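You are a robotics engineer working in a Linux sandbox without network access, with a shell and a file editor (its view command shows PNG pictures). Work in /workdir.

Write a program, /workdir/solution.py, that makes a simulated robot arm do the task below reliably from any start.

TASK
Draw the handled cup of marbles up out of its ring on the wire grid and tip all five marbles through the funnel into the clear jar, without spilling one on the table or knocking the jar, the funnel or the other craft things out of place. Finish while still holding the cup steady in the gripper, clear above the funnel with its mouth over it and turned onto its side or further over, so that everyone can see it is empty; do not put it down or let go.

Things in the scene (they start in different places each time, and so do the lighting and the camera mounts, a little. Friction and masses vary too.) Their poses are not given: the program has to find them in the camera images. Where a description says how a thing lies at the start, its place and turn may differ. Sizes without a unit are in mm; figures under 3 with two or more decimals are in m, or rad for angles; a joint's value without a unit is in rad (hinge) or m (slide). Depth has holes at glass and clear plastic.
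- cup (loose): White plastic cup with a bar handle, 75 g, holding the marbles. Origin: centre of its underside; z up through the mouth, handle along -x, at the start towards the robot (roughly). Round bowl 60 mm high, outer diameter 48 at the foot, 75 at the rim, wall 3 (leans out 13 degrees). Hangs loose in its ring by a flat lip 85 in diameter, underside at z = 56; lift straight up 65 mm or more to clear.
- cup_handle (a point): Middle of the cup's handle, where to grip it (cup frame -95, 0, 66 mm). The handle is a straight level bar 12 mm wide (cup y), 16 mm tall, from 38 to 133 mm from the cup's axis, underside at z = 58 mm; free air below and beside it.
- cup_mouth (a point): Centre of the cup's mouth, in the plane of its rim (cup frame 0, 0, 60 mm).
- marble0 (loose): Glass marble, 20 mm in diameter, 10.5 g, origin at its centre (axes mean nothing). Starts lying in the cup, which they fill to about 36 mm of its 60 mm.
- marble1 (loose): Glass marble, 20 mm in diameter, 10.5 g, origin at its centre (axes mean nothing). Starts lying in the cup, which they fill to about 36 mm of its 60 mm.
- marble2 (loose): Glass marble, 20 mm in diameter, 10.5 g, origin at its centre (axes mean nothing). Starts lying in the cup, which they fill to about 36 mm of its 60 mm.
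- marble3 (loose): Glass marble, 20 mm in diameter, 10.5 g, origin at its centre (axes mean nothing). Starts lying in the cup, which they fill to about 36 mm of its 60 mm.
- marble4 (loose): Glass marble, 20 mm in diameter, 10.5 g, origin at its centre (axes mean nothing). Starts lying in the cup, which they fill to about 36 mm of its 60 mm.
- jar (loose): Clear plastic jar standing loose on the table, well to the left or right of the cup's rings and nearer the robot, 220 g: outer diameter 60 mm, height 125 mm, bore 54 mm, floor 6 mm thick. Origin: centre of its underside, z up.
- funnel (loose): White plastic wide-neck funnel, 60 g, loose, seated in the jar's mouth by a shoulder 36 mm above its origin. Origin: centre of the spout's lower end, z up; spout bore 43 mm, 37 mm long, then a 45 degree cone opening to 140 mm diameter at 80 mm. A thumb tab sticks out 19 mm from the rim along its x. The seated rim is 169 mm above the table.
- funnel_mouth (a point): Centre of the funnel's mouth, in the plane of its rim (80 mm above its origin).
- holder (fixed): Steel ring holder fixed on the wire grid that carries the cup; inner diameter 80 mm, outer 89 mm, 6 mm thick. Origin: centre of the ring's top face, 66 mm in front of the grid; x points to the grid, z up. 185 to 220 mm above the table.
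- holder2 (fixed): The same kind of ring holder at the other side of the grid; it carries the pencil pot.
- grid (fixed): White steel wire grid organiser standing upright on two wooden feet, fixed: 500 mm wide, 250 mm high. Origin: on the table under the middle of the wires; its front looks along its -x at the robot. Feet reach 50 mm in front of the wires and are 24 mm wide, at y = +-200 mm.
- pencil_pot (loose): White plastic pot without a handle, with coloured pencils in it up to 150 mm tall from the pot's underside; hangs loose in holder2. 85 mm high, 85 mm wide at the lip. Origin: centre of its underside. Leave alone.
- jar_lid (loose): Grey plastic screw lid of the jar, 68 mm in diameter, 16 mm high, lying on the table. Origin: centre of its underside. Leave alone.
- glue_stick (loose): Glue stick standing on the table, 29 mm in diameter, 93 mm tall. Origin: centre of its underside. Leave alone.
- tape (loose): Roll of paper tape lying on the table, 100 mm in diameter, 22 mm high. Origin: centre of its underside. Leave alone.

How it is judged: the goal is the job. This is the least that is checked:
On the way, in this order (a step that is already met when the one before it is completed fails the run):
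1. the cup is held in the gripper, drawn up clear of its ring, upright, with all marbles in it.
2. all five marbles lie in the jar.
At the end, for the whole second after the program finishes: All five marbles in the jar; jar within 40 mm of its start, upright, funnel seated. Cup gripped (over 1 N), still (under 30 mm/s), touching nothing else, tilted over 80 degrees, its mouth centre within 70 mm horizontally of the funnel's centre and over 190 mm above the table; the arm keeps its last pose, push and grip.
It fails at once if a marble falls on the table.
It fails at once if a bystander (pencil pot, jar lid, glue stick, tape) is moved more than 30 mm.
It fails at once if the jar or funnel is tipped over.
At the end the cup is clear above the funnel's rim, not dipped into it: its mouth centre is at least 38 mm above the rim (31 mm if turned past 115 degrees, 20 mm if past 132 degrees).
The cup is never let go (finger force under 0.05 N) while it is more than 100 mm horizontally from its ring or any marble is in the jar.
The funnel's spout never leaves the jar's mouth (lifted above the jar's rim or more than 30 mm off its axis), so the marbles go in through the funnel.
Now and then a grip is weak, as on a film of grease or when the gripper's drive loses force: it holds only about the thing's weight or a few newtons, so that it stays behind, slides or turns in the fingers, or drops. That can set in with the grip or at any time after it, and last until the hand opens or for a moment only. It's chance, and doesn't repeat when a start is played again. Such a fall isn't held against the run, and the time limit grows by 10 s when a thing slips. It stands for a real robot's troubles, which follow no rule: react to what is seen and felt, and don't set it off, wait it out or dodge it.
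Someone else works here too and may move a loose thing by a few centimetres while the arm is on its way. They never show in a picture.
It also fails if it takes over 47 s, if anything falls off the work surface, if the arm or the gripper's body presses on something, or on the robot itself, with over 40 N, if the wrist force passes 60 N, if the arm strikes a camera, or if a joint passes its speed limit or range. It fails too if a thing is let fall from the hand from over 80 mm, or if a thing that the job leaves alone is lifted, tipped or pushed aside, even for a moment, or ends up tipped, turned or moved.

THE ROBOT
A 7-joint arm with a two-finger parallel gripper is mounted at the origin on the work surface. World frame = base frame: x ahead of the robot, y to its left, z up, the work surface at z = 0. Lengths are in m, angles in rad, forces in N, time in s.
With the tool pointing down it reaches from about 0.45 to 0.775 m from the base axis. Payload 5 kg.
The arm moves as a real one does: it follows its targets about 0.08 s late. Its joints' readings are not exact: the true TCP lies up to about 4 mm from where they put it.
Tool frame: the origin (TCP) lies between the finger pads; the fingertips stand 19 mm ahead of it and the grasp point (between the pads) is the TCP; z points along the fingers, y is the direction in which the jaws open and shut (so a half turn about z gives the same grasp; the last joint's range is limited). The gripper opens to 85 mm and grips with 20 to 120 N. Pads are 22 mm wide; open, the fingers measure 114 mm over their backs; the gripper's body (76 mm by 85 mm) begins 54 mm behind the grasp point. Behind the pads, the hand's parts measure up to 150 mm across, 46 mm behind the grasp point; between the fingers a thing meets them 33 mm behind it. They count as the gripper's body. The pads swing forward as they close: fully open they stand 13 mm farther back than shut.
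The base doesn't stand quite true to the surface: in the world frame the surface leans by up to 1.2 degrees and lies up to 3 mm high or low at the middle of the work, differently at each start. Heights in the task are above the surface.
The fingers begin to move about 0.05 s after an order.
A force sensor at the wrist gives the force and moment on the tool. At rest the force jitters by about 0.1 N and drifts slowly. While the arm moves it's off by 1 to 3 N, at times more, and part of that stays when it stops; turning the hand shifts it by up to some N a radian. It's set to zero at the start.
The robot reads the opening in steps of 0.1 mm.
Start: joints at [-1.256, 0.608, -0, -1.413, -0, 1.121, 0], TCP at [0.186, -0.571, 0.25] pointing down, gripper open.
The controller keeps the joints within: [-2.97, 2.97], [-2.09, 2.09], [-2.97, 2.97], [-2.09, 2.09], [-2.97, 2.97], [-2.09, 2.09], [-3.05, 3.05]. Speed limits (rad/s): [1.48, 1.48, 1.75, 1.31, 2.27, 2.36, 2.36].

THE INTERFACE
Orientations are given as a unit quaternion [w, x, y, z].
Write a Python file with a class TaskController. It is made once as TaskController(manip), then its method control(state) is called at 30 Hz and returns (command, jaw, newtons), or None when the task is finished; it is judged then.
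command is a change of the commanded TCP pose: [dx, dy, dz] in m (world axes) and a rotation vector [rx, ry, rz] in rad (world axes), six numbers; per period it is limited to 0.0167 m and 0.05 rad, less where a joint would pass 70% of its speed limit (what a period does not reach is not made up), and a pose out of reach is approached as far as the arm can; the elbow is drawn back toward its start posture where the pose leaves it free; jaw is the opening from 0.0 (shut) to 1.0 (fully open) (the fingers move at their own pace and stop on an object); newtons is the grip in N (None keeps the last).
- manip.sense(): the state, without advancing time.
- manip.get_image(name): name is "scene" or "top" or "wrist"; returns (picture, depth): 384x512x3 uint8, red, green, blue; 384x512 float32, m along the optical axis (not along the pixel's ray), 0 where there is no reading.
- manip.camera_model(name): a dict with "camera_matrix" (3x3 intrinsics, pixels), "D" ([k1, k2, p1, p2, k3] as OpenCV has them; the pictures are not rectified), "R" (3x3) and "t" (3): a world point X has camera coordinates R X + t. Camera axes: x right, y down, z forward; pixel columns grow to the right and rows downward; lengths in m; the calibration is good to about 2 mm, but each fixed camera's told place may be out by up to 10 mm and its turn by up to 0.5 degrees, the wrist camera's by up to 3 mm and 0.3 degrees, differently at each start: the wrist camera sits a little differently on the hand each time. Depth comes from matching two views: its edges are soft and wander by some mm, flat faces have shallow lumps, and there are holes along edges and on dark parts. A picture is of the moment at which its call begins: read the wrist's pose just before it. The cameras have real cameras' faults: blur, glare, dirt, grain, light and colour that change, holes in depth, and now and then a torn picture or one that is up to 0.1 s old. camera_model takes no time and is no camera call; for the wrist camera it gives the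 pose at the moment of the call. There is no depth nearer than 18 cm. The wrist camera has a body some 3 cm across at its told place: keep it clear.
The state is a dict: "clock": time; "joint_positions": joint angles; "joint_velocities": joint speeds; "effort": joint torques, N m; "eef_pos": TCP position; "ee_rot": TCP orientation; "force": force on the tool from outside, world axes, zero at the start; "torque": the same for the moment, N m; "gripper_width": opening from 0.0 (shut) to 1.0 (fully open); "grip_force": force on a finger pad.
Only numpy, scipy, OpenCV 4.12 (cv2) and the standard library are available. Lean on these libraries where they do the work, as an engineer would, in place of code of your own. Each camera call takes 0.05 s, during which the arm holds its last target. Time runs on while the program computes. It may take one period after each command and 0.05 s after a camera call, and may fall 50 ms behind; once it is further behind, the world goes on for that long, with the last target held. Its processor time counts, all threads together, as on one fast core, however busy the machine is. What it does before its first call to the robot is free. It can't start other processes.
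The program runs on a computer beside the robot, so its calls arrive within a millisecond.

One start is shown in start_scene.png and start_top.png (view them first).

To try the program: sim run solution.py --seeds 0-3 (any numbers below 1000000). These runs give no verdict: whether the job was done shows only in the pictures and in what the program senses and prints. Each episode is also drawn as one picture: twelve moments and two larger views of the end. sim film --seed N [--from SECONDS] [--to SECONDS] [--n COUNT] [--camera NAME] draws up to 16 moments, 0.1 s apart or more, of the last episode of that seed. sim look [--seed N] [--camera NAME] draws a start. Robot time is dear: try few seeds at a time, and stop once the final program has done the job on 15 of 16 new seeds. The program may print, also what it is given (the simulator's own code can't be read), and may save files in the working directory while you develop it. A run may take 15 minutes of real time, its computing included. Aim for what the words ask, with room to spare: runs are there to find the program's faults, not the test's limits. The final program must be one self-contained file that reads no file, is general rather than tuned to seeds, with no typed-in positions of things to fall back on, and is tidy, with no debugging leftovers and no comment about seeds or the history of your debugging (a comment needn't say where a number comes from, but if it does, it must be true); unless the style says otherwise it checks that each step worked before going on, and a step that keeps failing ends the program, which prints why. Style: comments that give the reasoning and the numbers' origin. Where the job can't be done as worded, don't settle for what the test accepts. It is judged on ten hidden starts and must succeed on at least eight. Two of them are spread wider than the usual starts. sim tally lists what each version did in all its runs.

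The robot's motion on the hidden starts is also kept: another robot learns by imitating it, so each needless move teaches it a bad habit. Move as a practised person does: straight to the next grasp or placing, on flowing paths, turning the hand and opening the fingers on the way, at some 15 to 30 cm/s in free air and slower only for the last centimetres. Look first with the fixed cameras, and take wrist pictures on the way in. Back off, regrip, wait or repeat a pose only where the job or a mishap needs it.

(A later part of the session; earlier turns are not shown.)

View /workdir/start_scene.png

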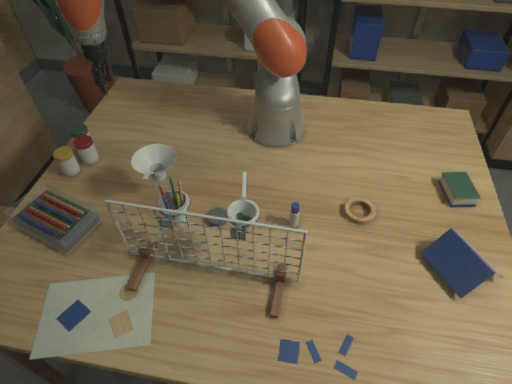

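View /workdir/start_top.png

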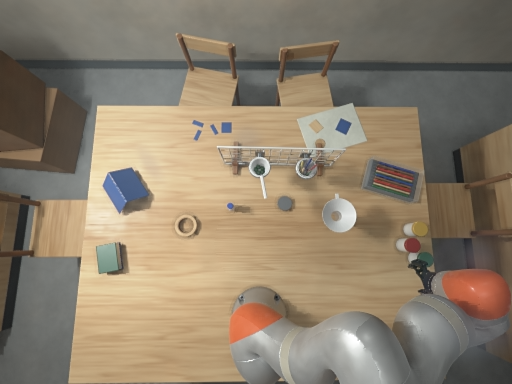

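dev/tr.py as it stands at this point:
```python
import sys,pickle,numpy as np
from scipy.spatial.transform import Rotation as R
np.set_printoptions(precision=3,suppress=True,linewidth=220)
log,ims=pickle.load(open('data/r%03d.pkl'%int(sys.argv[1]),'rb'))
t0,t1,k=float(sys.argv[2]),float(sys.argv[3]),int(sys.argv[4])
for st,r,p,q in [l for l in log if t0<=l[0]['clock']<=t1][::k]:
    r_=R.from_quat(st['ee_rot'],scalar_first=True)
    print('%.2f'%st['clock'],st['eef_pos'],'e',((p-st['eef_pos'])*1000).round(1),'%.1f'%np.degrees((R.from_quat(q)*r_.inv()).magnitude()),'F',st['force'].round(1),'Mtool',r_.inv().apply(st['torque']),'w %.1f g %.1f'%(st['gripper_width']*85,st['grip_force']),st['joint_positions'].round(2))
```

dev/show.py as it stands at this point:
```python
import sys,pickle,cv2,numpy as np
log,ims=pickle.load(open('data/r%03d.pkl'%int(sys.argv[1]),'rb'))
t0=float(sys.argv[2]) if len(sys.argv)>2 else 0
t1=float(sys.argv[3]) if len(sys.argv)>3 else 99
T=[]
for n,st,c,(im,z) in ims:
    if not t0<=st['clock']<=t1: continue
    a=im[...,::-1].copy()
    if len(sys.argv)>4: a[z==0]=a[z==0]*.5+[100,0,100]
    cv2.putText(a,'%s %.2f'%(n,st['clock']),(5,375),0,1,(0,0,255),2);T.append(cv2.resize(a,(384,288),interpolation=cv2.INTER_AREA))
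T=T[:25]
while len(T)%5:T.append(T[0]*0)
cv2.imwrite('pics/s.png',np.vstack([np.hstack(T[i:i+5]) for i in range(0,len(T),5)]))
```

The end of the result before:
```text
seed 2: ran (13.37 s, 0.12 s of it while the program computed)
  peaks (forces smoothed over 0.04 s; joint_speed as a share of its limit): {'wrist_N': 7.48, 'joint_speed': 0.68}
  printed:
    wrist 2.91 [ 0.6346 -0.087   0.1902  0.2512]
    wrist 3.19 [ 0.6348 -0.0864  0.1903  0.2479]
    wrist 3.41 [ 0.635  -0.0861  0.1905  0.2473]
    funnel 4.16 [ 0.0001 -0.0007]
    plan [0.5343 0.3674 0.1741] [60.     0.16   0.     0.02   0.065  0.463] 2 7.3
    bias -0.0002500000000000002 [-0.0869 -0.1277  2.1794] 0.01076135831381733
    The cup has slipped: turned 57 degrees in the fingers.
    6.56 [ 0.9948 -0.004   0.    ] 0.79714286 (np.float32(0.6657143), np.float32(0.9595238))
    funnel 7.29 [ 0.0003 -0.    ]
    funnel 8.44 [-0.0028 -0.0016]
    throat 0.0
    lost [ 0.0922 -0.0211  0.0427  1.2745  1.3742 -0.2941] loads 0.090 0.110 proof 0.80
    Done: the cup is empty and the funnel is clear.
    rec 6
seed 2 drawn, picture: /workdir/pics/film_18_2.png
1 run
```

```bash
cd /workdir; python dev/tr.py 6 5.9 7.6 1 | cut -c1-175; python dev/tr.py 6 7.6 13 6 | cut -c1-175; python dev/show.py 6 5.5
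```

View /workdir/pics/film_18_2.png

View /workdir/pics/s.png

```text
5.92 [ 0.477 -0.045  0.283] e [-15.9  17.6   0.6] 2.7 F [-0.9 -0.8 -1. ] Mtool [-0.004 -0.131  0.005] w 10.8 g 78.5 [-0.23  0.32  0.17 -1.77 -0.06  1.06 -0.39]
5.96 [ 0.472 -0.04   0.283] e [-15.3  17.6   0.5] 2.9 F [-1.1  0.5 -1.6] Mtool [-0.003 -0.122  0.004] w 10.8 g 78.5 [-0.23  0.31  0.17 -1.78 -0.06  1.06 -0.39]
5.99 [ 0.467 -0.035  0.283] e [-14.8  17.8   0.4] 3.0 F [-0.4  0.3 -1.5] Mtool [-0.004 -0.132  0.008] w 10.8 g 78.5 [-0.22  0.3   0.18 -1.8  -0.06  1.05 -0.4 ]
6.03 [ 0.462 -0.029  0.283] e [-14.2  17.9   0.2] 3.1 F [-0.4  0.2 -0.8] Mtool [-0.035 -0.123  0.011] w 10.8 g 78.5 [-0.21  0.29  0.18 -1.81 -0.06  1.05 -0.4 ]
6.06 [ 0.458 -0.024  0.283] e [-13.7  18.1   0.1] 3.2 F [-0.8 -0.3 -0.4] Mtool [-0.006 -0.134 -0.03 ] w 10.8 g 78.5 [-0.21  0.28  0.18 -1.83 -0.06  1.05 -0.4 ]
6.09 [ 0.454 -0.019  0.283] e [-13.1  18.3   0. ] 3.3 F [-1.1 -0.2 -1.2] Mtool [-0.002 -0.14  -0.008] w 10.8 g 78.5 [-0.2   0.27  0.19 -1.84 -0.06  1.04 -0.41]
6.12 [ 0.45  -0.013  0.283] e [-12.6  18.4  -0.1] 3.4 F [-0.3  0.1 -1.1] Mtool [ 0.026 -0.109 -0.001] w 11.6 g 26.8 [-0.19  0.26  0.19 -1.85 -0.06  1.04 -0.42]
6.16 [ 0.446 -0.008  0.283] e [-14.4  23.   -0.2] 4.3 F [-0.5  0.6 -1.1] Mtool [ 0.037 -0.089 -0.013] w 11.8 g 6.4 [-0.19  0.25  0.2  -1.86 -0.06  1.04 -0.42]
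6.19 [ 0.442 -0.002  0.283] e [-15.8  27.6  -0.4] 5.2 F [ 0.8 -2.4 -0.9] Mtool [-0.122 -0.074 -0.002] w 11.8 g 5.0 [-0.18  0.24  0.2  -1.87 -0.06  1.04 -0.43]
6.28 [0.433 0.012 0.283] e [-9.8 19.3 -0.4] 3.7 F [ 0.6 -2.3 -1.4] Mtool [-0.162 -0.052  0.019] w 11.9 g 4.8 [-0.16  0.22  0.22 -1.89 -0.05  1.03 -0.44]
6.31 [0.431 0.017 0.283] e [-11.4  25.2  -0.6] 4.8 F [ 0.7 -1.9 -1.5] Mtool [-0.173 -0.081  0.017] w 11.9 g 4.8 [-0.15  0.22  0.22 -1.9  -0.06  1.03 -0.44]
6.34 [0.427 0.024 0.283] e [-11.9  29.9  -0.9] 5.7 F [ 0.6 -1.9 -1.8] Mtool [-0.183 -0.086  0.005] w 11.9 g 4.9 [-0.14  0.21  0.23 -1.91 -0.06  1.03 -0.45]
6.42 [0.421 0.039 0.283] e [-6.8 20.7 -0.7] 3.9 F [-1.1 -1.6 -1.6] Mtool [ 0.074 -0.257  0.001] w 11.9 g 5.2 [-0.12  0.2   0.24 -1.93 -0.06  1.02 -0.46]
6.46 [0.419 0.044 0.283] e [-6.5 21.9 -0.8] 4.1 F [-0.1 -2.2 -1. ] Mtool [-0.046 -0.235 -0.011] w 11.9 g 5.1 [-0.11  0.2   0.25 -1.93 -0.06  1.02 -0.47]
6.49 [0.417 0.051 0.282] e [-5.7 22.  -0.8] 4.0 F [-0.6 -0.2 -1. ] Mtool [ 0.036 -0.18   0.007] w 11.9 g 5.1 [-0.1   0.2   0.25 -1.93 -0.06  1.02 -0.47]
6.53 [0.415 0.058 0.282] e [-5.5 27.  -1.1] 4.9 F [ 0.1 -0.2 -1.7] Mtool [ 0.026 -0.047 -0.006] w 11.9 g 5.1 [-0.09  0.19  0.26 -1.94 -0.06  1.02 -0.48]
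6.56 [0.413 0.064 0.282] e [-4.5 32.6  4. ] 5.7 F [ 0.6 -3.2 -1.5] Mtool [-0.182 -0.159  0.016] w 11.9 g 5.1 [-0.08  0.19  0.27 -1.94 -0.06  1.02 -0.48]
6.64 [0.41  0.081 0.281] e [-0.4 24.1 12.3] 3.9 F [-1.3 -2.3 -4.9] Mtool [-0.099 -0.131 -0.008] w 11.9 g 5.1 [-0.06  0.19  0.28 -1.94 -0.06  1.02 -0.49]
6.67 [0.409 0.087 0.283] e [ 2.  27.4 19.6] 4.0 F [-1.4 -3.9 -7.7] Mtool [-0.155 -0.271  0.017] w 11.9 g 5.1 [-0.05  0.19  0.29 -1.94 -0.06  1.02 -0.49]
6.71 [0.409 0.094 0.287] e [ 4.8 29.7 24. ] 3.9 F [-0.9 -1.  -7. ] Mtool [ 0.034 -0.194 -0.008] w 11.9 g 5.1 [-0.04  0.19  0.3  -1.93 -0.07  1.03 -0.49]
6.74 [0.41  0.103 0.293] e [ 7.4 36.2 24.4] 4.5 F [-1.  -1.1 -4.3] Mtool [ 0.026 -0.205  0.006] w 11.9 g 5.1 [-0.03  0.19  0.3  -1.91 -0.07  1.05 -0.49]
6.78 [0.411 0.112 0.3  ] e [ 9.4 42.6 21.1] 5.4 F [-1.7 -3.  -1.7] Mtool [-0.108 -0.332  0.012] w 11.9 g 5.1 [-0.01  0.19  0.31 -1.89 -0.07  1.07 -0.5 ]
6.86 [0.417 0.134 0.314] e [ 5.3 25.5  6.8] 5.2 F [ 0.8 -0.1  1.3] Mtool [-0.034 -0.066  0.015] w 11.9 g 5.1 [ 0.02  0.2   0.33 -1.84 -0.07  1.11 -0.49]
6.89 [0.418 0.142 0.317] e [ 5.4 26.   3.7] 7.0 F [2.8 1.8 0.9] Mtool [-0.072  0.032 -0.005] w 11.9 g 5.1 [ 0.03  0.2   0.33 -1.83 -0.07  1.11 -0.5 ]
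6.92 [0.42  0.15  0.319] e [ 6.2 26.7  1.3] 8.1 F [2.2 3.7 2.4] Mtool [0.009 0.084 0.02 ] w 11.9 g 5.1 [ 0.03  0.2   0.34 -1.83 -0.05  1.09 -0.52]
7.01 [0.423 0.165 0.32 ] e [ 5.8 20.2 -0.8] 6.6 F [-0.5 -0.6 -0.4] Mtool [-0.014 -0.275  0.023] w 11.9 g 5.1 [ 0.03  0.18  0.34 -1.86 -0.    1.03 -0.57]
7.04 [0.424 0.169 0.32 ] e [ 7.1 23.5 -1.5] 7.9 F [ 0.2 -1.3 -0.3] Mtool [-0.109 -0.44   0.022] w 11.9 g 5.1 [ 0.02  0.17  0.35 -1.86  0.02  1.01 -0.59]
7.08 [0.426 0.176 0.32 ] e [ 7.8 24.9 -2. ] 8.6 F [ 0.7 -0.4 -0.5] Mtool [-0.057 -0.317  0.006] w 11.9 g 5.1 [ 0.02  0.17  0.35 -1.88  0.04  0.98 -0.62]
7.11 [0.428 0.183 0.319] e [ 8.8 25.9 -2.9] 8.9 F [0.9 0.  0.4] Mtool [-0.024 -0.346  0.001] w 11.9 g 5.1 [ 0.01  0.16  0.36 -1.89  0.07  0.94 -0.66]
7.14 [0.431 0.191 0.319] e [ 9.7 26.  -4. ] 9.0 F [ 1.5 -1.   0.4] Mtool [-0.004 -0.441  0.008] w 11.9 g 5.1 [ 0.01  0.15  0.36 -1.91  0.11  0.89 -0.7 ]
7.22 [0.435 0.206 0.317] e [ 8.1 18.5 -3.9] 6.8 F [-0.8 -0.8 -0.9] Mtool [ 0.093 -0.586  0.008] w 11.9 g 5.1 [-0.    0.14  0.37 -1.95  0.17  0.8  -0.77]
7.26 [0.437 0.21  0.316] e [ 9.4 20.8 -5.2] 8.1 F [ 0.4 -2.4  0.9] Mtool [-0.024 -0.655  0.019] w 11.9 g 5.1 [-0.01  0.14  0.38 -1.96  0.19  0.77 -0.79]
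7.29 [0.44  0.216 0.315] e [10.2 21.2 -6.3] 8.9 F [ 0.1 -1.2  0.7] Mtool [ 0.046 -0.611  0.005] w 11.9 g 5.1 [-0.01  0.13  0.38 -1.97  0.2   0.72 -0.82]
7.38 [0.444 0.227 0.312] e [ 9.2 15.3 -5.4] 7.4 F [-1.4  0.  -0.9] Mtool [ 0.213 -0.711 -0.001] w 11.9 g 5.1 [-0.01  0.13  0.4  -2.01  0.24  0.63 -0.88]
7.41 [0.446 0.23  0.311] e [10.9 17.  -6.9] 8.8 F [-0.1 -1.7  0.8] Mtool [ 0.141 -0.722  0.004] w 11.9 g 5.2 [-0.01  0.13  0.41 -2.02  0.26  0.6  -0.9 ]
7.49 [0.45  0.238 0.308] e [10.3 13.7 -6.2] 8.0 F [-1.  -0.2 -0.8] Mtool [ 0.329 -0.786 -0.011] w 11.9 g 5.2 [-0.02  0.13  0.42 -2.05  0.29  0.52 -0.96]
7.53 [0.452 0.24  0.307] e [12.2 15.2 -7.7] 9.4 F [ 0.2 -0.8  1.4] Mtool [ 0.231 -0.789  0.001] w 11.9 g 5.2 [-0.02  0.13  0.43 -2.06  0.31  0.49 -0.99]
7.61 [0.457 0.246 0.304] e [11.4 12.7 -7. ] 8.7 F [-3.5 -1.4 -1. ] Mtool [ 0.543 -0.941 -0.004] w 11.9 g 5.2 [-0.04  0.14  0.45 -2.08  0.35  0.41 -1.06]
7.86 [0.492 0.271 0.301] e [-0.5 12.1 -7.8] 10.7 F [-0.6 -0.3 -1.2] Mtool [ 0.537 -0.801 -0.009] w 11.9 g 5.2 [-0.03  0.21  0.5  -2.09  0.4   0.18 -1.25]
8.11 [0.498 0.277 0.299] e [-1.6 13.6 -6.6] 14.9 F [ 0.  -0.2 -0.8] Mtool [ 0.673 -0.748 -0.003] w 11.9 g 5.2 [ 0.17  0.21  0.32 -2.09  0.27  0.13 -1.15]
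8.36 [0.5   0.28  0.297] e [-4.5 11.1 -7.7] 16.1 F [-0.6  0.1 -1.4] Mtool [ 0.725 -0.707 -0.023] w 11.9 g 5.2 [ 0.37  0.21  0.13 -2.09  0.16  0.1  -1.05]
8.71 [0.502 0.282 0.295] e [-6.1  9.3 -8.1] 15.8 F [-0.1 -0.3 -1.6] Mtool [ 0.794 -0.637 -0.013] w 11.9 g 5.3 [ 0.58  0.22 -0.07 -2.09  0.07  0.09 -0.96]
8.96 [0.503 0.285 0.291] e [-7.8  8.9 -8.2] 16.3 F [-0.6  0.  -1.5] Mtool [ 0.842 -0.61  -0.022] w 11.9 g 5.3 [ 0.78  0.24 -0.27 -2.09  0.01  0.07 -0.89]
9.26 [0.504 0.289 0.287] e [-8.9  7.3 -6.7] 15.2 F [-0.1 -0.  -1.4] Mtool [ 0.906 -0.524 -0.016] w 11.9 g 5.3 [ 1.02  0.27 -0.5  -2.09 -0.04  0.05 -0.83]
9.51 [0.505 0.291 0.284] e [-10.6   7.   -5. ] 15.8 F [-0.2 -0.8 -1.3] Mtool [ 0.935 -0.451 -0.027] w 11.9 g 5.3 [ 1.2   0.32 -0.68 -2.09 -0.06  0.04 -0.79]
9.76 [0.505 0.296 0.281] e [-13.    6.2  -2.6] 15.4 F [-0.2 -0.7 -1.4] Mtool [ 0.993 -0.349 -0.034] w 11.9 g 5.3 [ 1.41  0.4  -0.87 -2.09 -0.07  0.02 -0.76]
10.06 [0.503 0.304 0.279] e [-15.7   3.1  -1.3] 13.4 F [ 1.  -1.7  0.2] Mtool [ 1.06  -0.247 -0.034] w 11.9 g 5.3 [ 1.63  0.56 -1.08 -2.09 -0.05  0.01 -0.73]
10.31 [0.498 0.314 0.28 ] e [-15.5  -2.7  -1.8] 8.9 F [ 0.8 -1.  -1.2] Mtool [ 1.169  0.011 -0.024] w 11.9 g 5.3 [ 1.79  0.76 -1.23 -2.09 -0.02  0.   -0.7 ]
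10.61 [0.49  0.322 0.28 ] e [-10.1  -7.   -2.4] 3.8 F [-0.   0.  -1.4] Mtool [ 1.196  0.26  -0.041] w 11.9 g 5.2 [ 1.89  0.93 -1.3  -2.09 -0.    0.02 -0.68]
10.86 [0.486 0.325 0.28 ] e [-8.1 -6.  -2.2] 2.7 F [-0.  -0.4 -0.4] Mtool [ 1.137  0.299 -0.021] w 11.9 g 5.2 [ 1.93  1.01 -1.33 -2.09  0.01  0.03 -0.67]
11.11 [0.481 0.326 0.279] e [-6.5 -3.9 -1.9] 2.8 F [-0.5  0.2 -0.6] Mtool [ 1.144  0.405 -0.026] w 11.9 g 5.2 [ 1.95  1.08 -1.35 -2.09  0.01  0.04 -0.66]
11.36 [0.477 0.328 0.278] e [-5.  -0.1 -1.9] 3.5 F [-0.1 -0.7 -0.7] Mtool [ 1.128  0.429 -0.024] w 11.9 g 5.2 [ 1.99  1.15 -1.36 -2.09  0.02  0.06 -0.65]
11.66 [0.471 0.332 0.276] e [-2.4 -0.5 -1.2] 2.0 F [-0.5  0.6 -1.3] Mtool [ 1.141  0.598 -0.037] w 11.9 g 5.2 [ 2.02  1.26 -1.38 -2.08  0.02  0.09 -0.62]
11.86 [0.47  0.334 0.275] e [-1.2 -1.8 -0.8] 0.8 F [-0.1  0.1 -1. ] Mtool [ 1.135  0.606 -0.026] w 11.9 g 5.2 [ 2.03  1.29 -1.39 -2.08  0.01  0.1  -0.61]
```

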